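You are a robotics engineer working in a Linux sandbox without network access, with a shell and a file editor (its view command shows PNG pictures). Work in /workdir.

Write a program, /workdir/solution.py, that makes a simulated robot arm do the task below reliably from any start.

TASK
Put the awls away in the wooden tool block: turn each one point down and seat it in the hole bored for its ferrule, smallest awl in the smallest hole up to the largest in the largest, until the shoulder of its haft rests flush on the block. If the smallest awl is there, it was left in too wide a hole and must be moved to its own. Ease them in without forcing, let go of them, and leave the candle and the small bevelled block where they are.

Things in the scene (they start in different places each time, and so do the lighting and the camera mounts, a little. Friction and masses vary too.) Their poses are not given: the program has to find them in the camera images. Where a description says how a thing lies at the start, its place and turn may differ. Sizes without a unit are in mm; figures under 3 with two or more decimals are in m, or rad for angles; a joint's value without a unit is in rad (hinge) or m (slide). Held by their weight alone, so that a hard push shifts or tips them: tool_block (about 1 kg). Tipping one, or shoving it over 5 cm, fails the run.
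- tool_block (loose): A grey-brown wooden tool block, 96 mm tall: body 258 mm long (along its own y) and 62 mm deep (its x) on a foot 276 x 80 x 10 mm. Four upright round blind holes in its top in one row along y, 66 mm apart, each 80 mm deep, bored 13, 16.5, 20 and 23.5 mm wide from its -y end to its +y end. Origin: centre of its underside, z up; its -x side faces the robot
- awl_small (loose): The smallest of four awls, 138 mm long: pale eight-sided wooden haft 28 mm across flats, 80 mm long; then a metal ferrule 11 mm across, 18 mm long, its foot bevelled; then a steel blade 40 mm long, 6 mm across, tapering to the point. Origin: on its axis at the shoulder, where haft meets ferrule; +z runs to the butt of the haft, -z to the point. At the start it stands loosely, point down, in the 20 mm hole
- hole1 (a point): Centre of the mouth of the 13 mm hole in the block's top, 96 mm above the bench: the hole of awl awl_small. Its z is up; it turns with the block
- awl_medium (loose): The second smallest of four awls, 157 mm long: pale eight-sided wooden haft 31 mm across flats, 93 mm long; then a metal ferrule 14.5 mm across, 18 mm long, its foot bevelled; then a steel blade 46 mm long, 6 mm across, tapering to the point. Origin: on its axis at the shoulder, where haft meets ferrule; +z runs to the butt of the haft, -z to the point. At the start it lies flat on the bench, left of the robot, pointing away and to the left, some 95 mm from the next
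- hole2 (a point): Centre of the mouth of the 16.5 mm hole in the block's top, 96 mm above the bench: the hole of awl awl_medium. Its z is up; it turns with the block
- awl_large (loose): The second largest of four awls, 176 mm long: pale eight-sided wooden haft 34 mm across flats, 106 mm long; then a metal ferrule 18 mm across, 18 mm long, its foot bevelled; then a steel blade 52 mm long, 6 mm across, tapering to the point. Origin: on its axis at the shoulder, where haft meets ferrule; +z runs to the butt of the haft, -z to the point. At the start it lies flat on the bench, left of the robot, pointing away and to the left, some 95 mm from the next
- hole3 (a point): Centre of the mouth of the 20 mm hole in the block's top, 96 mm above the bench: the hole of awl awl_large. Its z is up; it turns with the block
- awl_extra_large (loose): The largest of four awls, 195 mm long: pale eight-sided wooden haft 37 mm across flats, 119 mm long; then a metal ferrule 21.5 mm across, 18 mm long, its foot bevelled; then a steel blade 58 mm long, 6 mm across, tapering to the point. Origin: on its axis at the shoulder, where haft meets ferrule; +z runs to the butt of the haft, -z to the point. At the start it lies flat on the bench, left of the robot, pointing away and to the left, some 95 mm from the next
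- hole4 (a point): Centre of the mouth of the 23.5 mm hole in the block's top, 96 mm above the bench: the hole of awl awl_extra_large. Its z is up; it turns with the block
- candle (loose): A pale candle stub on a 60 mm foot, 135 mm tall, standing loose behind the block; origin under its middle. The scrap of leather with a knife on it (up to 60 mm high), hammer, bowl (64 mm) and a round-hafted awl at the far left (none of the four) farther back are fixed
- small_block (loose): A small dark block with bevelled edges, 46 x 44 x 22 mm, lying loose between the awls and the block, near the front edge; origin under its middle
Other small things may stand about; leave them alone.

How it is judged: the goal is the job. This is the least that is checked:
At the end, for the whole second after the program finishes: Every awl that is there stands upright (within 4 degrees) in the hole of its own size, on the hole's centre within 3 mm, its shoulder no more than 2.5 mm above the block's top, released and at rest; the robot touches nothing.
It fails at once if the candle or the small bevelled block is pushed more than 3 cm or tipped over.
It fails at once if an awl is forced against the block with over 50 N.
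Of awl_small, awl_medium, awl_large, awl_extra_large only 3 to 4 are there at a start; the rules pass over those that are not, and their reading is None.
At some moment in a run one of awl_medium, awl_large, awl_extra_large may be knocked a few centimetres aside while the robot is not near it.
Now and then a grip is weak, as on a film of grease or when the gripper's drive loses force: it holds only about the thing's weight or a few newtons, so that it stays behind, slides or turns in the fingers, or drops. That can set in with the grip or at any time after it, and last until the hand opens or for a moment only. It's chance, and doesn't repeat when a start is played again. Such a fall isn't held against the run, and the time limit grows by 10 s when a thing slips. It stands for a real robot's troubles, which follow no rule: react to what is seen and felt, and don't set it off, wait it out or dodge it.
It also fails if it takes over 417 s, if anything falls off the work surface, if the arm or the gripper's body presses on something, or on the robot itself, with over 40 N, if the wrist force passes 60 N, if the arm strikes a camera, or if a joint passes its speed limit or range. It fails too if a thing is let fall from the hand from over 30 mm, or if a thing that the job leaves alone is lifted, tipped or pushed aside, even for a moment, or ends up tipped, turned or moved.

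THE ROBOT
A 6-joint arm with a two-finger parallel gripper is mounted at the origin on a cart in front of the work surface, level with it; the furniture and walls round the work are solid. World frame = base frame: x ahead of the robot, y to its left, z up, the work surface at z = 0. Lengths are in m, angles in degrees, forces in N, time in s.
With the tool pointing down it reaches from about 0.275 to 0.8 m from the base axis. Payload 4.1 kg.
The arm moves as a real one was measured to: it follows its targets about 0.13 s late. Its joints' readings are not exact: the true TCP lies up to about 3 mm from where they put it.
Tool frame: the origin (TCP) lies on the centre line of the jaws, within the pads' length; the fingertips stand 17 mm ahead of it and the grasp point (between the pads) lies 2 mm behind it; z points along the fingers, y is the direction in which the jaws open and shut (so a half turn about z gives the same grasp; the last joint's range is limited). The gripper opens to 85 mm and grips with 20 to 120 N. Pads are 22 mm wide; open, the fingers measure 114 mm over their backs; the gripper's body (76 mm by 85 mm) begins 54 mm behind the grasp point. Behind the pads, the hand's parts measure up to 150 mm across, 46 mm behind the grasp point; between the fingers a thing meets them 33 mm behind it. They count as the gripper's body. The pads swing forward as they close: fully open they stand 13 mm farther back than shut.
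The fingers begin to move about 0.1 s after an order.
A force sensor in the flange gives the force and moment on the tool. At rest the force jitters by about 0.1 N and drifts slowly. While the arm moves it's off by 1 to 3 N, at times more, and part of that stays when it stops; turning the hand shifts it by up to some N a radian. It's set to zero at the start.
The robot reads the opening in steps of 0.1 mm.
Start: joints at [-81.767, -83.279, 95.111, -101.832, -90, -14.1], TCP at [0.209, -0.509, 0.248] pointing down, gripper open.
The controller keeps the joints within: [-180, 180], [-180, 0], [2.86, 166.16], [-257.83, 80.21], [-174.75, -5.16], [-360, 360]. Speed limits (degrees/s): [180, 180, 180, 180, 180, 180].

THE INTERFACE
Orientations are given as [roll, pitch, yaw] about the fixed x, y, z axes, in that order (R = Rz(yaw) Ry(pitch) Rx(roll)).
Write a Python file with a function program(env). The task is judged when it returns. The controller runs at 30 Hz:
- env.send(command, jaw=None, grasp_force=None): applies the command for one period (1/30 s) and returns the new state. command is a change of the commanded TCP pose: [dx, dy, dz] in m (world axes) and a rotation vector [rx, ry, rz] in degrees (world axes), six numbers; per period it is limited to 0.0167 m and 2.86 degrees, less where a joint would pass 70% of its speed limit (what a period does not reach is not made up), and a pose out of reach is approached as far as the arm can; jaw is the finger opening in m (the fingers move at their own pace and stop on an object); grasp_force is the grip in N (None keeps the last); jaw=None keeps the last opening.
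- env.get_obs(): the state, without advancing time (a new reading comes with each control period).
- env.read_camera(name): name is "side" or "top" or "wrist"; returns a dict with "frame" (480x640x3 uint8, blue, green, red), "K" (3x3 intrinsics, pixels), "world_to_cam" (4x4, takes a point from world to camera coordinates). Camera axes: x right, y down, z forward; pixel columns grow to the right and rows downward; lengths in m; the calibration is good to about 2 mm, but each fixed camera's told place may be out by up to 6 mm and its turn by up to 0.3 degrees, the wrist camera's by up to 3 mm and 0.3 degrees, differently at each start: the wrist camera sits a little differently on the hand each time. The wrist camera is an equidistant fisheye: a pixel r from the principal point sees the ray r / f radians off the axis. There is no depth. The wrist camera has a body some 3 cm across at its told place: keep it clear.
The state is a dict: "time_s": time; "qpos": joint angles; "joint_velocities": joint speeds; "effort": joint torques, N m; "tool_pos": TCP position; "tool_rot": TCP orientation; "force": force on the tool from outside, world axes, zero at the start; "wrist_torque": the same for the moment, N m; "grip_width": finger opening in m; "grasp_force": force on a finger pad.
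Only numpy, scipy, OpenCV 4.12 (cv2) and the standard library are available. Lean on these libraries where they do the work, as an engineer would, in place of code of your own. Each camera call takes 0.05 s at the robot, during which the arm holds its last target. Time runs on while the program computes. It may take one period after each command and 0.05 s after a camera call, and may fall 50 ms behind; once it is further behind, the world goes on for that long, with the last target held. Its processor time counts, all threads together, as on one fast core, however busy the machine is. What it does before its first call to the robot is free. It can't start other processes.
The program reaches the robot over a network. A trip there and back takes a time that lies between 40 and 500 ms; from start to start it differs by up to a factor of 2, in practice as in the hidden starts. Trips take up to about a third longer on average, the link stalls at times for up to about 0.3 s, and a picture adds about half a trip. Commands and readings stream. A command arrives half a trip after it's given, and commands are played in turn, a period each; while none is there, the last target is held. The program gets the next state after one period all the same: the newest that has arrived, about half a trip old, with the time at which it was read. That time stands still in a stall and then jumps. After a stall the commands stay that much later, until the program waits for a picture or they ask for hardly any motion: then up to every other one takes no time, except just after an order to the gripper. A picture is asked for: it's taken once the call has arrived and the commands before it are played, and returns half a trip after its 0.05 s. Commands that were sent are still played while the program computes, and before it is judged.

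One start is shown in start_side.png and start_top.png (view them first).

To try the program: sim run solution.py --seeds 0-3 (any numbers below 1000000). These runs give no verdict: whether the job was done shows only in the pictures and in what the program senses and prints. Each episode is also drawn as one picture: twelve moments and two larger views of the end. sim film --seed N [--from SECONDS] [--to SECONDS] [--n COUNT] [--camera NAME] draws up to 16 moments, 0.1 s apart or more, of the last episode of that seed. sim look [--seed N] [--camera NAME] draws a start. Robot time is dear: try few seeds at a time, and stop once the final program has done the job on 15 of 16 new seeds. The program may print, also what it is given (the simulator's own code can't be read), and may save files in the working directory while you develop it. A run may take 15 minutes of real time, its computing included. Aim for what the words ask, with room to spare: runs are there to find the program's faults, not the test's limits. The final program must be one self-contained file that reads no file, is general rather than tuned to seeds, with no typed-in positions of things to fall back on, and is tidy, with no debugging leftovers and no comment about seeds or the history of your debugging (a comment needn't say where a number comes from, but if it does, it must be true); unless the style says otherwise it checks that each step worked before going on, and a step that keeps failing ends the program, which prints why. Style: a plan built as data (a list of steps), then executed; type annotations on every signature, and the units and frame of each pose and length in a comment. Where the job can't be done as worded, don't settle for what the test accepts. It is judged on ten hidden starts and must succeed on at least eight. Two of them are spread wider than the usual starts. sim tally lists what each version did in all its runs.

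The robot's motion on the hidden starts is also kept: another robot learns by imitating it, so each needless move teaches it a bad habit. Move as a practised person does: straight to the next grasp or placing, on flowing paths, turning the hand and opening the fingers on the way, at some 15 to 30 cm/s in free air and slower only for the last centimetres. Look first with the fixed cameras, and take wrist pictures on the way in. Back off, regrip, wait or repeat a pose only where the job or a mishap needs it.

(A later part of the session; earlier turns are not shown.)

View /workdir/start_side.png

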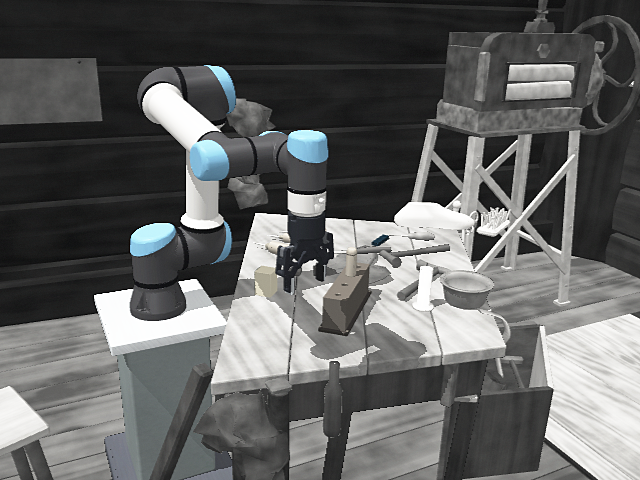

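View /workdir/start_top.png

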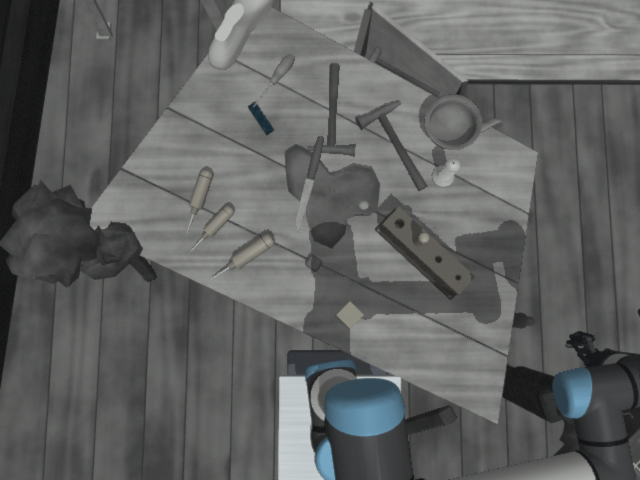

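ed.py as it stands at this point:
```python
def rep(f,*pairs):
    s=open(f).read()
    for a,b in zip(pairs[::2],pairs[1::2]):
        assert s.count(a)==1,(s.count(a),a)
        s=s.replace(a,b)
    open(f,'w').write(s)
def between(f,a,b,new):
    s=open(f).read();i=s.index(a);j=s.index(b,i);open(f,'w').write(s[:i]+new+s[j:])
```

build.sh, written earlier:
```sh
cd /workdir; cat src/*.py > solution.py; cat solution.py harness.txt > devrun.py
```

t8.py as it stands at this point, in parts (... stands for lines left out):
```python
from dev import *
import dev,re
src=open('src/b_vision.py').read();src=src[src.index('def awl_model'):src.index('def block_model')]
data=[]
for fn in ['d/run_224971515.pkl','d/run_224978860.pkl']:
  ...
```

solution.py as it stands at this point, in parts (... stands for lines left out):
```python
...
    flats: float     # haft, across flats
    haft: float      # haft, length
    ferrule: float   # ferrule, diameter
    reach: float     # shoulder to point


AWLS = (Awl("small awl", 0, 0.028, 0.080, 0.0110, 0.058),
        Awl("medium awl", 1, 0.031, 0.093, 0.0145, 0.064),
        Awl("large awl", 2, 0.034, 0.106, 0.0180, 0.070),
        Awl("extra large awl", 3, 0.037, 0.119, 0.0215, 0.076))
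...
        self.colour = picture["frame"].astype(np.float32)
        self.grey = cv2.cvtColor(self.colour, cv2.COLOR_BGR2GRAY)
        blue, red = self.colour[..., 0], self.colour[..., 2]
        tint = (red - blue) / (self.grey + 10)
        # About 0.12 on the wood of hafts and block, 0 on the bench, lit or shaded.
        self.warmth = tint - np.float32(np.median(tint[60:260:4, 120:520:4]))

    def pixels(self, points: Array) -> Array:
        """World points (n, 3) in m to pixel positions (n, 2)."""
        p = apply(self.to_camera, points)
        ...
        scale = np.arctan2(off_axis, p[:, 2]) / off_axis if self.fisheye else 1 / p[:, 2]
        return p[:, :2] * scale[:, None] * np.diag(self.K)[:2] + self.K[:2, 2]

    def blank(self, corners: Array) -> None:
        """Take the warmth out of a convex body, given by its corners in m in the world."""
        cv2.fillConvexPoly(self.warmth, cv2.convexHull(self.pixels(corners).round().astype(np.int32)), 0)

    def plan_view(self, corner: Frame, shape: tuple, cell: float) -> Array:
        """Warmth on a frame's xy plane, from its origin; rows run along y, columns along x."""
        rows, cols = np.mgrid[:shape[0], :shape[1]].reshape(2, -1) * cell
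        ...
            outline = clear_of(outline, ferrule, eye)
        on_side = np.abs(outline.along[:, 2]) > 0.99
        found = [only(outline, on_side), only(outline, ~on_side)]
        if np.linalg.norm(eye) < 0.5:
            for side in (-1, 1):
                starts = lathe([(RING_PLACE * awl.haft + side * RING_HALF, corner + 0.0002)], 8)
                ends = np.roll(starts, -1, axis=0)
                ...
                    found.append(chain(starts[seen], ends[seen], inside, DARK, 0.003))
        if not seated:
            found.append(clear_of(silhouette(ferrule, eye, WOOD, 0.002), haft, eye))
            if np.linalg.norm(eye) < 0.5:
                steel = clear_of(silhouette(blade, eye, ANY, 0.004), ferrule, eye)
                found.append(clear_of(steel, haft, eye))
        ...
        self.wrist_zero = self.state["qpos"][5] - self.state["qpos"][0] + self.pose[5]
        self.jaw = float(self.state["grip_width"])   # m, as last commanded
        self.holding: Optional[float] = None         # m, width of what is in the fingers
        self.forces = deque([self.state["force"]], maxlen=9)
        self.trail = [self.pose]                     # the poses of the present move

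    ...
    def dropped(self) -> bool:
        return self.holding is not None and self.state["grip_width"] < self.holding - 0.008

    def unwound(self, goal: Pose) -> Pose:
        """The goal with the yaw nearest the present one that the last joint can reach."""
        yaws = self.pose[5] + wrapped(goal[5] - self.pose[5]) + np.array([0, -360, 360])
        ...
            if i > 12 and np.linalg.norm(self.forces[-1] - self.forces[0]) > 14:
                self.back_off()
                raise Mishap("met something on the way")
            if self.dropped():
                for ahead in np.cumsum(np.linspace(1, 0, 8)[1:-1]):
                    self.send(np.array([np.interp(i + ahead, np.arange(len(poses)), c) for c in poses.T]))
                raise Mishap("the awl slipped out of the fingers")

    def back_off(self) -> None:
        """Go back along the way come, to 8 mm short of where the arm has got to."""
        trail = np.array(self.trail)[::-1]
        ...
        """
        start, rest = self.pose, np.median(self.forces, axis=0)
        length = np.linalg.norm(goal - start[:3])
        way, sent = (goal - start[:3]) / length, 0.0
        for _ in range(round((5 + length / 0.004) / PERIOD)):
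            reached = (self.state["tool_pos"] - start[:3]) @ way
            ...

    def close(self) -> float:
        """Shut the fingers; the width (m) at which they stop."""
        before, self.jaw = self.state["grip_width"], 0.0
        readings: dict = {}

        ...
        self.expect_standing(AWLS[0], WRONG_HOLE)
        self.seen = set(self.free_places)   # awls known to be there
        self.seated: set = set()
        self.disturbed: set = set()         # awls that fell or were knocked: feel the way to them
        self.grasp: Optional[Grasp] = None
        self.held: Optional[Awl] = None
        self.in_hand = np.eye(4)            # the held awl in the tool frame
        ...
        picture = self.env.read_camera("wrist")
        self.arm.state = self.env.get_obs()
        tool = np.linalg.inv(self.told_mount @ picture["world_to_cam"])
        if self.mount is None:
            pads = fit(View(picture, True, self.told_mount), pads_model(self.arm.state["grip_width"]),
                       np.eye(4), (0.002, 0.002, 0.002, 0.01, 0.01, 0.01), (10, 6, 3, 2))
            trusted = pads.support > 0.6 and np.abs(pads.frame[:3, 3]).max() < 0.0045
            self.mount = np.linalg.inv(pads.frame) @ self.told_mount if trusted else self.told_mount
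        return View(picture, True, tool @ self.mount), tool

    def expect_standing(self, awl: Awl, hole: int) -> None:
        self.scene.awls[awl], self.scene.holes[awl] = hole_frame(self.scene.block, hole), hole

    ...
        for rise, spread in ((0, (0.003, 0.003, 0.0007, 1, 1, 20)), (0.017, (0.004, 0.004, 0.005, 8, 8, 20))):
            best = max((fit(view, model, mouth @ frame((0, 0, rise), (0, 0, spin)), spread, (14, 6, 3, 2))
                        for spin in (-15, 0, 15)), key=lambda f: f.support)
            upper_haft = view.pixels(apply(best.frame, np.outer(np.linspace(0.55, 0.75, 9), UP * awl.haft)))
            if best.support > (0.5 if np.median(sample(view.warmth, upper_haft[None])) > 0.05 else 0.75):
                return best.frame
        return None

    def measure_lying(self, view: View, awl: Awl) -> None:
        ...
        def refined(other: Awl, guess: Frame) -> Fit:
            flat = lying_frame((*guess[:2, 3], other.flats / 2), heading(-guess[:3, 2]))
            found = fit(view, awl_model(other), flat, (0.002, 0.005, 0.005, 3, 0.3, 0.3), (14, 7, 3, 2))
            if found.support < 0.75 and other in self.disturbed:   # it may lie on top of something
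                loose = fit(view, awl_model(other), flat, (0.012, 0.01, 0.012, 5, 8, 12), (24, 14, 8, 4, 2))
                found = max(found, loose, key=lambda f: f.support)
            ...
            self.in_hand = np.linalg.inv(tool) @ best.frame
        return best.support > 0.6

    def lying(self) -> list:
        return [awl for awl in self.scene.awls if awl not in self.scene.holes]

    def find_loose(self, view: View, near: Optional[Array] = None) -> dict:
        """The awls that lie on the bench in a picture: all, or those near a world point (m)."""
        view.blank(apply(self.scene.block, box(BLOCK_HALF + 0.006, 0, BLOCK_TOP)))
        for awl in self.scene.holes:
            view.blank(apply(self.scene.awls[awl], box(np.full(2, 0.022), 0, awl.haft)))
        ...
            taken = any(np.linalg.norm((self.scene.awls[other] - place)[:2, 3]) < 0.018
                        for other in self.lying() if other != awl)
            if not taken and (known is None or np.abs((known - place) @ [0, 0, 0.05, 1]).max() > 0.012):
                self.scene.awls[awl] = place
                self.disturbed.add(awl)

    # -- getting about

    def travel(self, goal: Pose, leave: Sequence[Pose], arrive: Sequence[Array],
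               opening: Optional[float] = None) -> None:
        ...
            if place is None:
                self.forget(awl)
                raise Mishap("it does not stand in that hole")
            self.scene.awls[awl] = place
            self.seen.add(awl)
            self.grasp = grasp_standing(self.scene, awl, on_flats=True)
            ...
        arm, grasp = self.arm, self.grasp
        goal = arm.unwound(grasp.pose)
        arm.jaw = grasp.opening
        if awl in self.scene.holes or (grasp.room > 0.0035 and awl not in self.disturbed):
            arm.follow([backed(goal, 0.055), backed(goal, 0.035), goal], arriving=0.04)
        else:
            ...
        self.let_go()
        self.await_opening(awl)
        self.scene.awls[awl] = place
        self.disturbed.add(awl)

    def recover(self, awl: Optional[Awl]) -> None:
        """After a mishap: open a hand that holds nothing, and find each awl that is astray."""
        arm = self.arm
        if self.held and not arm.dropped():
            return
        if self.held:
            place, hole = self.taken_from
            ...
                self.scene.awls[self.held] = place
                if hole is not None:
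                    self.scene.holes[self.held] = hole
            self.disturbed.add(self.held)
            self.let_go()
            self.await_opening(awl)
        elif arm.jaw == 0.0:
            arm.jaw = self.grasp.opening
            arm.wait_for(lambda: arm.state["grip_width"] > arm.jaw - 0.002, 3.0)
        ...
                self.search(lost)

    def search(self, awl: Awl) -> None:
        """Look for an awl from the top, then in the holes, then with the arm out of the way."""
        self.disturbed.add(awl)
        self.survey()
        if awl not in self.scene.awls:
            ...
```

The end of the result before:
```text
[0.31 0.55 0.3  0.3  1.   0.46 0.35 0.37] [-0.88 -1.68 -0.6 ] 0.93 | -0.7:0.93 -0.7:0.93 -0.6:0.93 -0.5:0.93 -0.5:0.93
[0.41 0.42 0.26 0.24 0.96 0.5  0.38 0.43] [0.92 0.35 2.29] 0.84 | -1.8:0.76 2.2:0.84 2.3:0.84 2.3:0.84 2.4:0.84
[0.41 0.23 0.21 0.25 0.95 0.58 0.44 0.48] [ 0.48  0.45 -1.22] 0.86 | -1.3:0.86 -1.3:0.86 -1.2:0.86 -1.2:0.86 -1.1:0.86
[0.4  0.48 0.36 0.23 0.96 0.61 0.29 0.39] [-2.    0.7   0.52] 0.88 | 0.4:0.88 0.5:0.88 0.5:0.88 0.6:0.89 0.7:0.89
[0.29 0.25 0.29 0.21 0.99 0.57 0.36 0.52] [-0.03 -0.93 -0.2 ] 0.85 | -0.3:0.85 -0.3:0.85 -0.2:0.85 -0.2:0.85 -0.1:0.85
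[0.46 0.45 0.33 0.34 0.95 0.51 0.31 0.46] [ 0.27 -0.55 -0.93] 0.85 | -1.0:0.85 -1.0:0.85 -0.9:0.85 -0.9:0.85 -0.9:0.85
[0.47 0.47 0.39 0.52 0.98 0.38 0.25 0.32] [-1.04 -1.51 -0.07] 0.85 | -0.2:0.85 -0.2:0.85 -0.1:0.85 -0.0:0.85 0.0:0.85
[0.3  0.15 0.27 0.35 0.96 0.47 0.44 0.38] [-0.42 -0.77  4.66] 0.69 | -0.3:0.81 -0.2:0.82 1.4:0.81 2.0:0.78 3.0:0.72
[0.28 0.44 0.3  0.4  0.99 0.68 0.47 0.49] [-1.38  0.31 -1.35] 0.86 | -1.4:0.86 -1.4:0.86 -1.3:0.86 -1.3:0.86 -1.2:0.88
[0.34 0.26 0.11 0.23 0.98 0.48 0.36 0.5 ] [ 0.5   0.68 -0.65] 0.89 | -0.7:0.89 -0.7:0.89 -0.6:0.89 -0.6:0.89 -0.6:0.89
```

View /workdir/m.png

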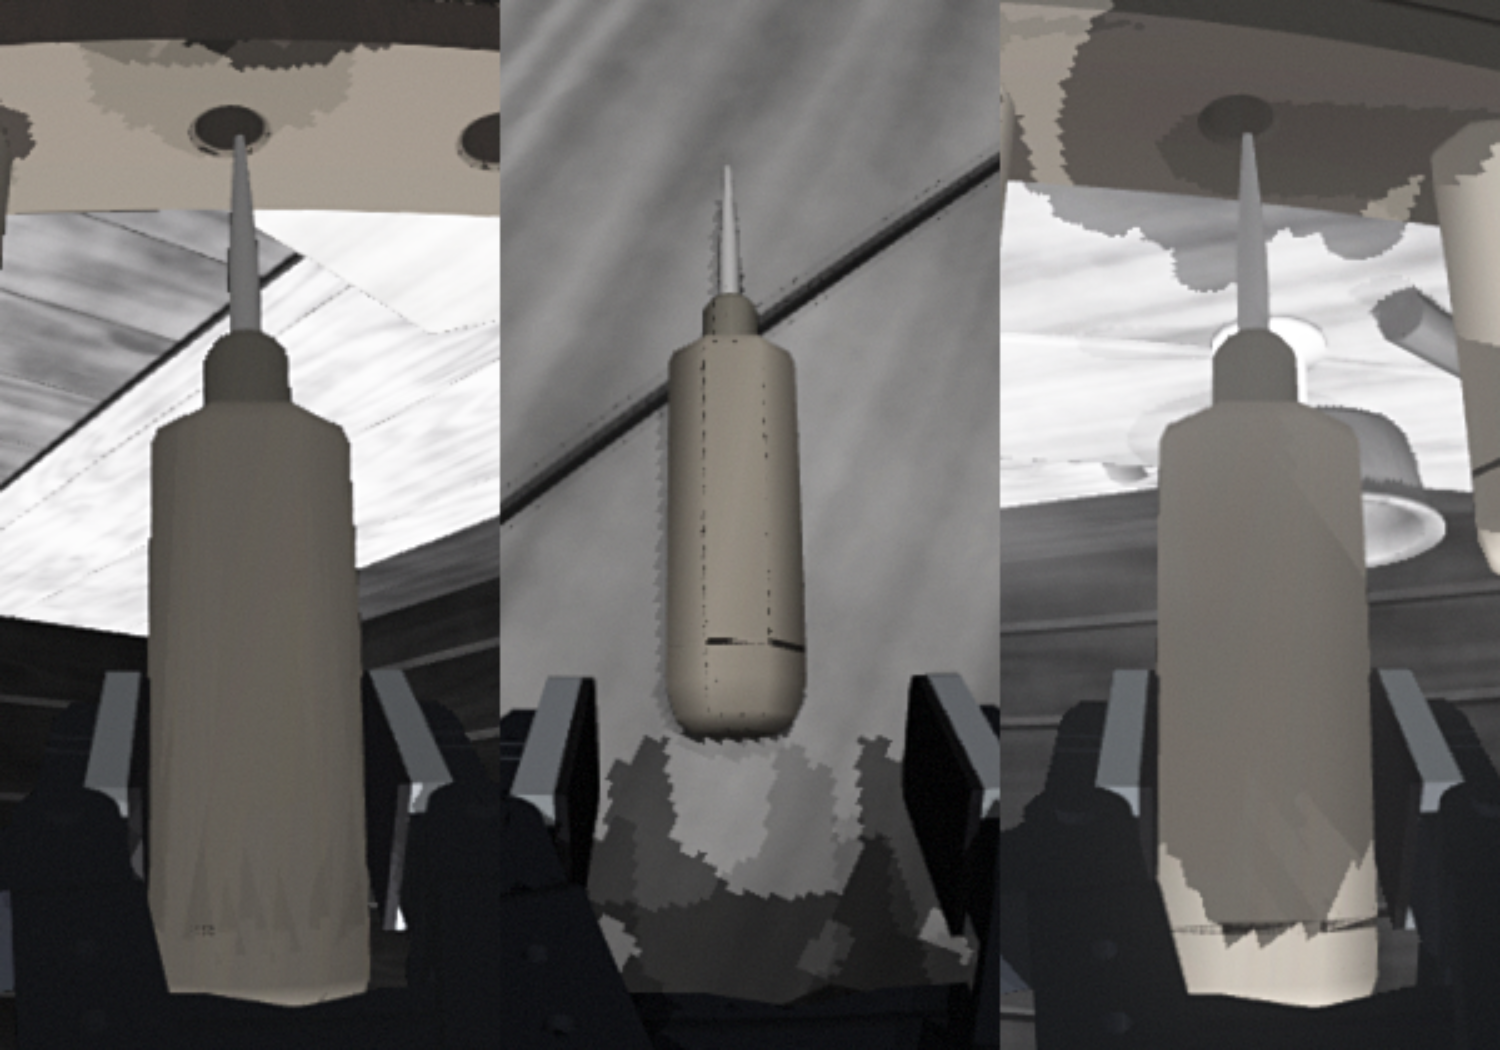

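```bash
cd /workdir; python3 - <<'E'
from ed import *
rep('src/a_head.py',"    reach: float     # shoulder to point\n","    reach: float     # shoulder to point\n    ringed: bool = True   # the dark ring on its haft shows well enough to measure by\n","0.0145, 0.064)","0.0145, 0.064, ringed=False)")
rep('src/b_vision.py',"        if np.linalg.norm(eye) < 0.5:\n            for side","        near = np.linalg.norm(eye) < 0.5   # from afar, ring and blade are too fine\n        if near and awl.ringed:\n            for side","            if np.linalg.norm(eye) < 0.5:\n                steel","            if near:\n                steel")
between('src/b_vision.py',"        tint = (red","    def pixels(",'''        # About 0.12 higher on the wood of hafts and block than on the bench, lit or shaded.
        self.warmth = (red - blue) / (self.grey + 10)
        self.level([])

    def level(self, bodies: Sequence[Array]) -> None:
        """Make the bench's warmth zero, and blank some convex bodies (corners in m, world)."""
        bench = np.ones(self.warmth.shape, np.uint8)
        for corners in bodies:
            cv2.fillConvexPoly(bench, cv2.convexHull(self.pixels(corners).round().astype(np.int32)), 0)
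        middle = np.s_[60:260:4, 120:520:4]
        values = self.warmth[middle][bench[middle] > 0]
        self.warmth = (self.warmth - np.float32(np.median(values) if values.size else 0)) * bench

''')
between('src/b_vision.py',"    def blank(","    def plan_view(","")
J='src/e_job.py'
between(J,"        view.blank(apply(self.scene.block","        loose = [",'''        view.level([apply(self.scene.block, box(BLOCK_HALF + 0.006, 0, BLOCK_TOP))]
                   + [apply(self.scene.awls[awl], box(np.full(2, 0.022), 0, awl.haft))
                      for awl in self.scene.holes])
''')
between(J,"            upper_haft =","        return None",'''            # Besides its edges, its upper haft must be warmer than what is seen beside it.
            upper = apply(best.frame, np.outer(np.linspace(0.6, 0.9, 9), UP * awl.haft))
            left, haft, right = (
                np.median(sample(view.warmth, view.pixels(upper + side * awl.flats * view.camera[:3, 0])[None]))
                for side in (-0.75, 0, 0.75))
            if best.support > 0.62 and haft - min(left, right) > 0.04:
                return best.frame
''')
between(J,"        if self.mount is None:\n            pads","        return View(picture, True, tool",'''        if self.mount is None:
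            self.mount = self.measure_mount(View(picture, True, self.told_mount))
''')
rep(J,"    def expect_standing(",'''    def measure_mount(self, view: View) -> Frame:
        """The wrist camera's true place in the tool frame, from where it sees the open pads."""
        model = pads_model(self.arm.state["grip_width"])
        rough = fit(view, model, np.eye(4), (0.002, 0.002, 1e-4, 0.01, 0.01, 0.01), (10, 5)).frame
        pads = max((fit(view, model, rough @ frame((-0.18 * z, 0, z)), (0.002, 0.002, 0.002, 0.01, 0.01, 0.01),
                        (2, 2, 2)) for z in (0, -0.002, 0.002)), key=lambda f: f.support)
        trusted = pads.support > 0.6 and np.abs(pads.frame[:3, 3]).max() < 0.004
        return np.linalg.inv(pads.frame) @ self.told_mount if trusted else self.told_mount

    def expect_standing(''',
"        self.disturbed: set = set()         # awls that fell or were knocked: feel the way to them\n","",
"                self.disturbed.add(awl)\n\n    # -- getting","\n    # -- getting",
"if found.support < 0.75 and other in self.disturbed:","if found.support < 0.75 and self.astray(other, guess):",
"(grasp.room > 0.0035 and awl not in self.disturbed)","(grasp.room > 0.0035 and not self.astray(awl, self.scene.awls[awl]))",
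"        self.scene.awls[awl] = place\n        self.disturbed.add(awl)\n","        self.scene.awls[awl] = place\n",
"            self.disturbed.add(self.held)\n","",
'''out of the way."""
        self.disturbed.add(awl)
''','''out of the way."""
''',
"    def lying(self)",'''    def astray(self, awl: Awl, place: Frame) -> bool:
        """Whether an awl lies far from its first place, and so perhaps among unseen things."""
        return awl not in self.free_places or np.linalg.norm((place - self.free_places[awl])[:2, 3]) > 0.09

    def lying(self)''',
)
# early reaction to a weak grip
rep('src/d_arm.py',"    def unwound(",'''    def slack(self) -> bool:
        return self.holding is not None and self.state["grasp_force"] < 0.4 * GRIP

    def unwound(''')
between('src/d_arm.py',"            if self.dropped():\n                for ahead","    def back_off",'''            barely_lifted = np.linalg.norm((pose - self.gripped_at)[:3]) < 0.04
            if self.dropped() or (self.slack() and barely_lifted):
                for ahead in np.cumsum(np.linspace(1, 0, 8)[1:-1]):
                    self.send(np.array([np.interp(i + ahead, np.arange(len(poses)), c) for c in poses.T]))
                raise Mishap("the awl slipped out of the fingers" if self.dropped() else "the grip went slack")

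''')
rep('src/d_arm.py',"        self.forces = deque(","        self.gripped_at = self.pose                  # where the fingers last closed\n        self.forces = deque(",
'before, self.jaw = self.state["grip_width"], 0.0','before, self.jaw, self.gripped_at = self.state["grip_width"], 0.0, self.pose')
between(J,"        if self.held and not arm.dropped():\n            return","        elif arm.jaw == 0.0",'''        arm.wait_for(lambda: np.linalg.norm(arm.state["tool_pos"] - arm.pose[:3]) < 0.002, 1.5)
        over_start = np.linalg.norm((arm.pose - arm.gripped_at)[:2]) < 0.01
        if self.held and not arm.dropped():
            if not (arm.slack() and over_start):
                return
            arm.ease(arm.gripped_at[:3], 7.0)   # set it down again, to grip it afresh
        if self.held:
            place, hole = self.taken_from
            if np.linalg.norm((arm.pose - arm.gripped_at)[:2]) < 0.12:   # most likely it stayed behind
                self.scene.awls[self.held] = place
                if hole is not None:
                    self.scene.holes[self.held] = hole
            self.let_go()
            self.await_opening(awl)
''')
rep('src/d_arm.py',"way, sent = (goal - start[:3]) / length, 0.0","way, sent = (goal - start[:3]) / max(length, 1e-9), 0.0")
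E
sh build.sh; sed -n '/^class Job/,$p' solution.py
```

```text
class Job:
    """The steps of the job, and what they have learnt so far."""

    def __init__(self, env: Any) -> None:
        self.env, self.arm = env, Arm(env)
        self.home = self.arm.pose
        # The wrist camera in the tool frame: as told, and then as measured from the pads.
        self.told_mount = np.linalg.inv(env.read_camera("wrist")["world_to_cam"] @ frame_of(self.home))
        self.mount: Optional[Frame] = None
        self.top_error = np.zeros(3)   # m, world: where the wrist camera sees things, less the top one
        top = self.top_view()
        self.scene = Scene(find_block(top))
        self.scene.awls = find_lying(top, AWLS[1:])
        self.free_places = dict(self.scene.awls)
        self.expect_standing(AWLS[0], WRONG_HOLE)
        self.seen = set(self.free_places)   # awls known to be there
        self.seated: set = set()
        self.grasp: Optional[Grasp] = None
        self.held: Optional[Awl] = None
        self.in_hand = np.eye(4)            # the held awl in the tool frame
        self.taken_from = np.eye(4), None   # its frame before, and its hole if it stood in one
        self.seat_pose = self.home

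    # -- looking

    def top_view(self) -> View:
        picture = self.env.read_camera("top")
        self.arm.state = self.env.get_obs()
        return View(picture, False, frame(self.top_error) @ np.linalg.inv(picture["world_to_cam"]))

    def wrist_view(self) -> tuple:
        """A wrist picture, and the tool's frame when it was taken."""
        picture = self.env.read_camera("wrist")
        self.arm.state = self.env.get_obs()
        tool = np.linalg.inv(self.told_mount @ picture["world_to_cam"])
        if self.mount is None:
            self.mount = self.measure_mount(View(picture, True, self.told_mount))
        return View(picture, True, tool @ self.mount), tool

    def measure_mount(self, view: View) -> Frame:
        """The wrist camera's true place in the tool frame, from where it sees the open pads."""
        model = pads_model(self.arm.state["grip_width"])
        rough = fit(view, model, np.eye(4), (0.002, 0.002, 1e-4, 0.01, 0.01, 0.01), (10, 5)).frame
        pads = max((fit(view, model, rough @ frame((-0.18 * z, 0, z)), (0.002, 0.002, 0.002, 0.01, 0.01, 0.01),
                        (2, 2, 2)) for z in (0, -0.002, 0.002)), key=lambda f: f.support)
        trusted = pads.support > 0.6 and np.abs(pads.frame[:3, 3]).max() < 0.004
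        return np.linalg.inv(pads.frame) @ self.told_mount if trusted else self.told_mount

    def expect_standing(self, awl: Awl, hole: int) -> None:
        self.scene.awls[awl], self.scene.holes[awl] = hole_frame(self.scene.block, hole), hole

    def forget(self, awl: Awl) -> None:
        self.scene.awls.pop(awl, None)
        self.scene.holes.pop(awl, None)
        self.seated.discard(awl)

    def measure_block(self, view: View, first: bool = False) -> None:
        model, guess = block_model(self.scene.empty_holes()), self.scene.block
        guess = frame(guess[:3, 3], (0, 0, heading(guess[:3, 0])))
        found = Fit(guess, 0.0)
        if not first:
            found = fit(view, model, guess, (0.002, 0.002, 0.001, 0.3, 0.3, 0.5), (6, 3, 2), 295)
        if found.support < 0.7:
            found = max(found, fit(view, model, guess, (0.01, 0.01, 0.002, 0.3, 0.3, 1.5),
                                   (26, 13, 6, 3, 2), 295), key=lambda f: f.support)
        if found.support < 0.5:
            raise Mishap("the block is not where it was")
        if first:
            self.top_error = (found.frame[:3, 3] - guess[:3, 3]) * (1, 1, 0)
            for awl in self.lying():
                self.scene.awls[awl] = frame(self.top_error) @ self.scene.awls[awl]
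        for awl in self.scene.holes:
            self.scene.awls[awl] = found.frame @ np.linalg.inv(self.scene.block) @ self.scene.awls[awl]
        self.scene.block = found.frame

    def measure_standing(self, view: View, awl: Awl, hole: int) -> Optional[Frame]:
        """Where an awl stands in a hole, sunk in or caught on the rim, if it does."""
        model, mouth = awl_model(awl, seated=True), hole_frame(self.scene.block, hole)
        for rise, spread in ((0, (0.003, 0.003, 0.0007, 1, 1, 20)), (0.017, (0.004, 0.004, 0.005, 8, 8, 20))):
            best = max((fit(view, model, mouth @ frame((0, 0, rise), (0, 0, spin)), spread, (14, 6, 3, 2))
                        for spin in (-15, 0, 15)), key=lambda f: f.support)
            # Besides its edges, its upper haft must be warmer than what is seen beside it.
            upper = apply(best.frame, np.outer(np.linspace(0.6, 0.9, 9), UP * awl.haft))
            left, haft, right = (
                np.median(sample(view.warmth, view.pixels(upper + side * awl.flats * view.camera[:3, 0])[None]))
                for side in (-0.75, 0, 0.75))
            if best.support > 0.62 and haft - min(left, right) > 0.04:
                return best.frame
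        return None

    def measure_lying(self, view: View, awl: Awl) -> None:
        """Measure an awl and those near it; search for any that is not where it was."""
        def refined(other: Awl, guess: Frame) -> Fit:
            flat = lying_frame((*guess[:2, 3], other.flats / 2), heading(-guess[:3, 2]))
            found = fit(view, awl_model(other), flat, (0.002, 0.005, 0.005, 3, 0.3, 0.3), (14, 7, 3, 2))
            if found.support < 0.75 and self.astray(other, guess):   # it may lie on top of something
                loose = fit(view, awl_model(other), flat, (0.012, 0.01, 0.012, 5, 8, 12), (24, 14, 8, 4, 2))
                found = max(found, loose, key=lambda f: f.support)
            return found

        here = self.scene.awls[awl][:3, 3]
        fits = {other: refined(other, self.scene.awls[other]) for other in self.lying()
                if np.linalg.norm(self.scene.awls[other][:3, 3] - here) < 0.12}
        if min(f.support for f in fits.values()) < 0.75:
            for other, guess in self.find_loose(view, here).items():
                found = refined(other, guess)
                if found.support > max(0.6, fits[other].support + 0.05 if other in fits else 0):
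                    fits[other] = found
        good = {other: f for other, f in fits.items() if f.support > 0.6}
        for other, found in sorted(good.items(), key=lambda item: item[1].support):
            for rival in self.lying():   # two awls cannot share a place: one was sized wrongly
                if rival != other and np.linalg.norm((self.scene.awls[rival] - found.frame)[:3, 3]) < 0.018 \
                        and (rival not in good or good[rival].support < found.support):
                    self.forget(rival)
                    self.seen.discard(rival)
            self.scene.awls[other] = found.frame
            self.seen.add(other)
        if awl not in good or awl not in self.scene.awls:
            self.forget(awl)
            raise Mishap("it does not lie where it was seen")

    def measure_held(self, view: View, tool: Frame, seated: bool = False) -> bool:
        """Measure the awl in the fingers, where it may have slid or turned."""
        model = awl_model(self.held, seated)
        best = fit(view, model, tool @ self.in_hand, (0.002, 0.002, 0.002, 1.5, 1.5, 3), (10, 5, 3, 2), 290)
        if best.support < 0.75:
            guesses = [tool @ frame((0, 0, 0), (0, -turn, 0)) @ self.in_hand @ frame((0, 0, slide))
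                       for turn in (0, -15, 15, 30, 50, 70) for slide in (0, -0.015, 0.015, -0.03, -0.045)]
            rough = [fit(view, model, guess, (0.008, 0.002, 0.01, 2, 10, 5), (24, 10, 4), 290)
                     for guess in guesses]
            for start in sorted(rough, key=lambda f: -f.support)[:3]:
                best = max(best, fit(view, model, start.frame, (0.005, 0.002, 0.005, 2, 5, 10), (10, 5, 3, 2), 290),
                           key=lambda f: f.support)
        if best.support > 0.6:
            self.in_hand = np.linalg.inv(tool) @ best.frame
        return best.support > 0.6

    def astray(self, awl: Awl, place: Frame) -> bool:
        """Whether an awl lies far from its first place, and so perhaps among unseen things."""
        return awl not in self.free_places or np.linalg.norm((place - self.free_places[awl])[:2, 3]) > 0.09

    def lying(self) -> list:
        return [awl for awl in self.scene.awls if awl not in self.scene.holes]

    def find_loose(self, view: View, near: Optional[Array] = None) -> dict:
        """The awls that lie on the bench in a picture: all, or those near a world point (m)."""
        view.level([apply(self.scene.block, box(BLOCK_HALF + 0.006, 0, BLOCK_TOP))]
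                   + [apply(self.scene.awls[awl], box(np.full(2, 0.022), 0, awl.haft))
                      for awl in self.scene.holes])
        loose = [awl for awl in AWLS if awl not in self.scene.holes and awl != self.held
                 and (awl in self.seen or awl != AWLS[0])]
        return find_lying(view, loose) if near is None else find_lying(view, loose, near[:2] - 0.2, (80, 80))

    def survey(self) -> None:
        """Bring the lying awls up to date from the top camera."""
        for awl, place in self.find_loose(self.top_view()).items():
            known = self.scene.awls.get(awl)
            taken = any(np.linalg.norm((self.scene.awls[other] - place)[:2, 3]) < 0.018
                        for other in self.lying() if other != awl)
            if not taken and (known is None or np.abs((known - place) @ [0, 0, 0.05, 1]).max() > 0.012):
                self.scene.awls[awl] = place

    # -- getting about

    def travel(self, goal: Pose, leave: Sequence[Pose], arrive: Sequence[Array],
               opening: Optional[float] = None) -> None:
        """Go to a goal by way of leave, and of the world offsets (m) from it in arrive.

        The middle of the way is raised as far as is needed to pass the block and its awls.
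        """
        goal = self.arm.unwound(goal)
        ending = [*(shifted(goal, offset) for offset in arrive), goal]
        start = leave[-1] if leave else self.arm.pose
        body = hand_points(max(self.arm.jaw, opening or 0.0, self.arm.holding or 0.0))
        if self.held:
            body = np.vstack([body, apply(self.in_hand, awl_points(self.held))])
        best, least = [], np.inf
        for rise in (0.0, 0.05, 0.10, 0.15):
            vias = []
            if np.linalg.norm((ending[0] - start)[:2]) > 0.16:
                for share in (0.3, 0.7):
                    via = start + share * (ending[0] - start)
                    via[:2] *= max(1.0, 0.44 / np.hypot(*via[:2]))
                    via[2] += max(0.0, 0.125 - apply(frame_of(via), body)[:, 2].min()) + rise
                    vias.append(via)
            elif rise:
                vias = [shifted(start, UP * rise), shifted(ending[0], UP * rise)]
            path = curve([self.arm.pose, *leave, *vias, *ending])[::4]
            free = [pose for pose in path if np.linalg.norm((pose - self.arm.pose)[:3]) > 0.075]
            room = self.scene.clearance(np.vstack([apply(frame_of(p), body) for p in (*free, goal)]))
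            cost = 10 * rise + 0.1 * strain(path) ** 2 + 600 * max(0.0, 0.016 - room)
            if cost < least:
                best, least = vias, cost
            if least < 10 * rise + 0.5:
                break
        self.arm.follow([*leave, *best, *ending], leaving=0.08 if leave else SPEED, opening=opening)

    def way_out(self) -> list:
        """The first waypoints out from among things, wherever the hand is."""
        pose = self.arm.pose
        if self.held:
            tip = apply(frame_of(pose) @ self.in_hand, -UP * self.held.reach)
            if self.scene.clearance(tip[None]) < 0.01 and tip[2] > 0.015:   # the blade is in a hole
                rise = BLOCK_TOP - tip[2]
                return [shifted(pose, UP * (max(rise, 0) + above)) for above in (0.002, 0.032)]
            return [shifted(pose, UP * height) for height in (0.05, 0.11)] if pose[2] < 0.1 else []
        if pose[2] < 0.07:
            return [backed(pose, 0.09)]
        if self.scene.clearance(apply(frame_of(pose), hand_points(self.arm.jaw))) < 0.018 and pose[4] > 0:
            return [behind(pose, 0.03, 0.04), behind(pose, 0.055, 0.085)]
        return []

    def inspect_holes(self, awls: Sequence[Awl], anywhere: bool) -> None:
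        """Stand back before the block and see whether some awls are home, or anywhere in it."""
        middle = self.scene.block @ frame(UP * BLOCK_TOP)
        spots = [behind(upright_hand(middle, turn, pitch, 0), 0.05, 0.17)
                 for turn in (0, -20, 20) for pitch in (40, 30)]
        self.travel(min(spots, key=strain), self.way_out(), [])
        view, _ = self.wrist_view()
        self.measure_block(view)
        for awl in awls:
            self.forget(awl)
            for hole in self.scene.empty_holes():
                if awl not in self.scene.awls and (hole == awl.hole or anywhere):
                    self.confirm(view, awl, hole)

    # -- the steps

    def approach(self, awl: Awl) -> None:
        """Bring the open hand before an awl, measure it from there and choose the grasp."""
        if awl in self.scene.holes:
            first, hole = self.mount is None, self.scene.holes[awl]
            grasp = grasp_standing(self.scene, awl, on_flats=False)
            self.travel(backed(grasp.pose, 0.075), self.way_out(), [], grasp.opening)
            view, _ = self.wrist_view()
            self.measure_block(view, first)
            place = self.measure_standing(view, awl, hole)
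            if place is None:
                self.forget(awl)
                raise Mishap("it does not stand in that hole")
            self.scene.awls[awl] = place
            self.seen.add(awl)
            self.grasp = grasp_standing(self.scene, awl, on_flats=True)
            return
        self.grasp = grasp_lying(self.scene, awl)
        for _ in range(3):
            look = backed(self.grasp.pose, 0.09)
            far = np.linalg.norm((look - self.arm.pose)[:3]) > 0.15
            self.travel(look, self.way_out(), [backed(look, 0.06)[:3] - look[:3]] if far else [], self.grasp.opening)
            self.measure_lying(self.wrist_view()[0], awl)
            self.grasp = grasp_lying(self.scene, awl)
            change = backed(self.grasp.pose, 0.09) - look
            if np.linalg.norm(change[:3]) < 0.04 and np.abs(wrapped(change[3:])).max() < 25:
                return
        raise Mishap("it does not keep still")

    def grip(self, awl: Awl) -> None:
        """Slide the fingers round the awl and close them."""
        arm, grasp = self.arm, self.grasp
        goal = arm.unwound(grasp.pose)
        arm.jaw = grasp.opening
        if awl in self.scene.holes or (grasp.room > 0.0035 and not self.astray(awl, self.scene.awls[awl])):
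            arm.follow([backed(goal, 0.055), backed(goal, 0.035), goal], arriving=0.04)
        else:
            arm.follow([backed(goal, 0.06), backed(goal, 0.036)], arriving=0.04)
            if arm.ease(goal[:3], 7.0) and np.linalg.norm((arm.pose - goal)[:3]) > 0.005:
                tips = [(0, side * (grasp.opening / 2 + 0.005), fingertip(grasp.opening)) for side in (-1, 1)]
                self.scene.bumps += list(apply(frame_of(arm.pose), tips))
                raise Mishap("a finger met something")
        width = arm.close()
        if not grasp.width - 0.004 < width < 1.09 * grasp.width + 0.001:
            raise Mishap(f"the fingers closed to {1000 * width:.1f} mm")
        arm.holding, self.held = width, awl
        self.in_hand = np.linalg.inv(frame_of(arm.pose)) @ self.scene.awls[awl]
        self.in_hand[1, 3] = 0.0   # the pads centre it
        self.taken_from = self.scene.awls[awl], self.scene.holes.get(awl)
        self.forget(awl)

    def carry(self, awl: Awl) -> None:
        """Turn the awl point down on the way to its hole, and measure both from just short of it."""
        for _ in range(3):
            turn = wrapped(self.arm.pose[5] - heading(-self.scene.block[:3, 0]))
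            cost, seat = choose_seating(self.scene, awl, self.in_hand, turn if self.arm.pose[4] > 10 else 0.0)
            if cost > AWKWARD or not self.grasp.direct:
                self.lay_down(awl)
                raise Mishap("it had to be put down for a better grip")
            look = behind(seat, 0.03, awl.reach + 0.03)
            far = np.linalg.norm((look - self.arm.pose)[:2]) > 0.2
            self.travel(look, self.way_out(), [behind(look, 0.04, 0.04)[:3] - look[:3]] if far else [])
            view, tool = self.wrist_view()
            if self.arm.dropped():
                raise Mishap("the awl slipped out of the fingers")
            if not self.measure_held(view, tool):
                self.lay_down(awl)
                raise Mishap("it could not be made out in the fingers")
            self.measure_block(view)
            self.seat_pose = seating_pose(self.arm.pose, self.in_hand, hole_frame(self.scene.block, awl.hole))
            if np.abs(self.seat_pose[3:] - self.arm.pose[3:]).max() < 8 \
                    and self.arm.pose[2] - self.seat_pose[2] > awl.reach + 0.008:
                return
        raise Mishap("it keeps moving in the fingers")

    def seat(self, awl: Awl) -> None:
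        """Lower the blade into the hole, then ease the ferrule in until the shoulder lands."""
        arm, seat = self.arm, self.seat_pose
        arm.follow([shifted(seat, UP * height) for height in
                    (awl.reach + 0.022, awl.reach + 0.002, FERRULE_LENGTH + 0.003)], arriving=0.02)
        landed = arm.ease(seat[:3] - 0.0025 * UP, 4.5, 0.002)
        if arm.dropped():
            raise Mishap("the awl slipped out of the fingers")
        if landed and arm.pose[2] - seat[2] < 0.0035:
            return
        view, tool = self.wrist_view()
        if self.measure_held(view, tool, seated=True):
            self.measure_block(view)
            shoulder = (np.linalg.inv(hole_frame(self.scene.block, awl.hole)) @ tool @ self.in_hand)[:3, 3]
            if np.hypot(*shoulder[:2]) < 0.004 and shoulder[2] < 0.010:
                if shoulder[2] > 0.002 and not landed:
                    arm.ease(arm.pose[:3] - shoulder[2] * UP, 4.5, 0.002)
                return
        raise Mishap("the ferrule did not go in")

    def release(self, awl: Awl) -> None:
        """Open the fingers, looking for the next awl meanwhile."""
        self.let_go()
        self.expect_standing(awl, awl.hole)
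        self.seated.add(awl)
        if self.lying():
            self.survey()
        self.await_opening(awl)

    def withdraw(self, awl: Optional[Awl]) -> None:
        """Take the hand away; see that every awl stands home and none is left lying."""
        self.inspect_holes(list(self.seated), anywhere=False)
        self.survey()
        if self.lying() or self.seen - self.seated:
            raise Mishap("not every awl stands home")

    # -- helpers of the steps, and recovery

    def let_go(self) -> None:
        self.arm.jaw, self.arm.holding, self.held = self.held.flats + 0.014, None, None
        self.arm.send(self.arm.pose)

    def await_opening(self, awl: Awl) -> None:
        if not self.arm.wait_for(lambda: self.arm.state["grip_width"] > awl.flats + 0.004, 3.0):
            raise Failure("the fingers do not open")

    def confirm(self, view: View, awl: Awl, hole: int) -> None:
        """Note whether an awl stands in a hole, and whether it is home there."""
        place = self.measure_standing(view, awl, hole)
        if place is not None:
            self.scene.awls[awl], self.scene.holes[awl] = place, hole
            offset = np.linalg.inv(hole_frame(self.scene.block, hole)) @ place
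            if hole == awl.hole and offset[2, 3] < 0.005 and offset[2, 2] > np.cos(np.radians(4)):
                self.seated.add(awl)

    def lay_down(self, awl: Awl) -> None:
        """Lay the held awl where there is most room among the places awls lay in at the start."""
        places = [lying_frame((*p[:2, 3] + self.top_error[:2], awl.flats / 2), heading(-p[:3, 2]))
                  for p in self.free_places.values()]
        place = max(places, key=lambda p: min(self.scene.clearance(apply(p, awl_points(awl))), 0.05))
        pitch = np.degrees(np.arctan2(-self.in_hand[0, 2], -self.in_hand[2, 2])) - 90
        pose = np.r_[0, 0, 0, 180, np.clip(pitch, -40, 35), heading(-place[:3, 2])]
        turned = apply(frame_of(pose) @ self.in_hand, awl_points(awl))
        pose[:3] = place[:3, 3] - apply(frame_of(pose), self.in_hand[:3, 3])
        pose[2] = 0.024
        self.travel(np.r_[pose[:2], max(0.012 - turned[:, 2].min(), 0.04), pose[3:]], self.way_out(), [0.08 * UP])
        self.arm.ease(np.r_[pose[:2], 0.016], 9.0)
        self.let_go()
        self.await_opening(awl)
        self.scene.awls[awl] = place

    def recover(self, awl: Optional[Awl]) -> None:
        """After a mishap: open a hand that holds nothing, and find each awl that is astray."""
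        arm = self.arm
        arm.wait_for(lambda: np.linalg.norm(arm.state["tool_pos"] - arm.pose[:3]) < 0.002, 1.5)
        over_start = np.linalg.norm((arm.pose - arm.gripped_at)[:2]) < 0.01
        if self.held and not arm.dropped():
            if not (arm.slack() and over_start):
                return
            arm.ease(arm.gripped_at[:3], 7.0)   # set it down again, to grip it afresh
        if self.held:
            place, hole = self.taken_from
            if np.linalg.norm((arm.pose - arm.gripped_at)[:2]) < 0.12:   # most likely it stayed behind
                self.scene.awls[self.held] = place
                if hole is not None:
                    self.scene.holes[self.held] = hole
            self.let_go()
            self.await_opening(awl)
        elif arm.jaw == 0.0:
            arm.jaw = self.grasp.opening
            arm.wait_for(lambda: arm.state["grip_width"] > arm.jaw - 0.002, 3.0)
        for lost in sorted(self.seen, key=lambda other: other.hole):
            if lost in self.seen and lost not in self.scene.awls:
                self.search(lost)

    def search(self, awl: Awl) -> None:
        """Look for an awl from the top, then in the holes, then with the arm out of the way."""
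        self.survey()
        if awl not in self.scene.awls:
            self.inspect_holes([awl], anywhere=True)
        if awl not in self.scene.awls:
            self.survey()
        if awl not in self.scene.awls:
            self.travel(self.home, [], [])
            self.survey()
        if awl not in self.scene.awls:
            print(f"The {awl.name} cannot be found; going on without it.")
            self.seen.discard(awl)


# ---------------------------------------------------------------- the plan

@dataclass(frozen=True)
class Step:
    action: Callable[[Job, Optional[Awl]], None]
    awl: Optional[Awl] = None


FETCH = (Job.approach, Job.grip)
PUT_AWAY = (Job.carry, Job.seat, Job.release)
TRIES = 5   # of one step for one awl


def make_plan(job: Job) -> list:
    """The steps still to do: the awl in the hand, any in a wrong hole, then those on the bench."""
    standing = [awl for awl in job.scene.holes if awl not in job.seated]
    plan = [Step(action, job.held) for action in PUT_AWAY if job.held]
    for awl in standing + choose_order(job.scene, job.lying()):
        plan += [Step(action, awl) for action in FETCH + PUT_AWAY]
    return plan + [Step(Job.withdraw)]


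def execute(job: Job) -> None:
    """Run the plan; after a mishap, take stock and plan again."""
    plan, mishaps = make_plan(job), Counter()
    while plan:
        step = plan.pop(0)
        try:
            step.action(job, step.awl)
        except Mishap as mishap:
            label = step.action.__name__ + (f" ({step.awl.name})" if step.awl else "")
            print(f"{job.arm.state['time_s']:.1f} s, {label}: {mishap}")
            mishaps[step] += 1
            if mishaps[step] >= TRIES:
                raise Failure(f"{label} keeps failing: {mishap}") from mishap
            plan = [Step(Job.recover, step.awl)]
        else:
            if step.action is Job.recover:
                plan = make_plan(job)


def program(env: Any) -> None:
    try:
        job = Job(env)
        execute(job)
    except Failure as failure:
        print(f"Stopped: {failure}")
    else:
        print("Seated:", ", ".join(awl.name for awl in AWLS if awl in job.seated))
```

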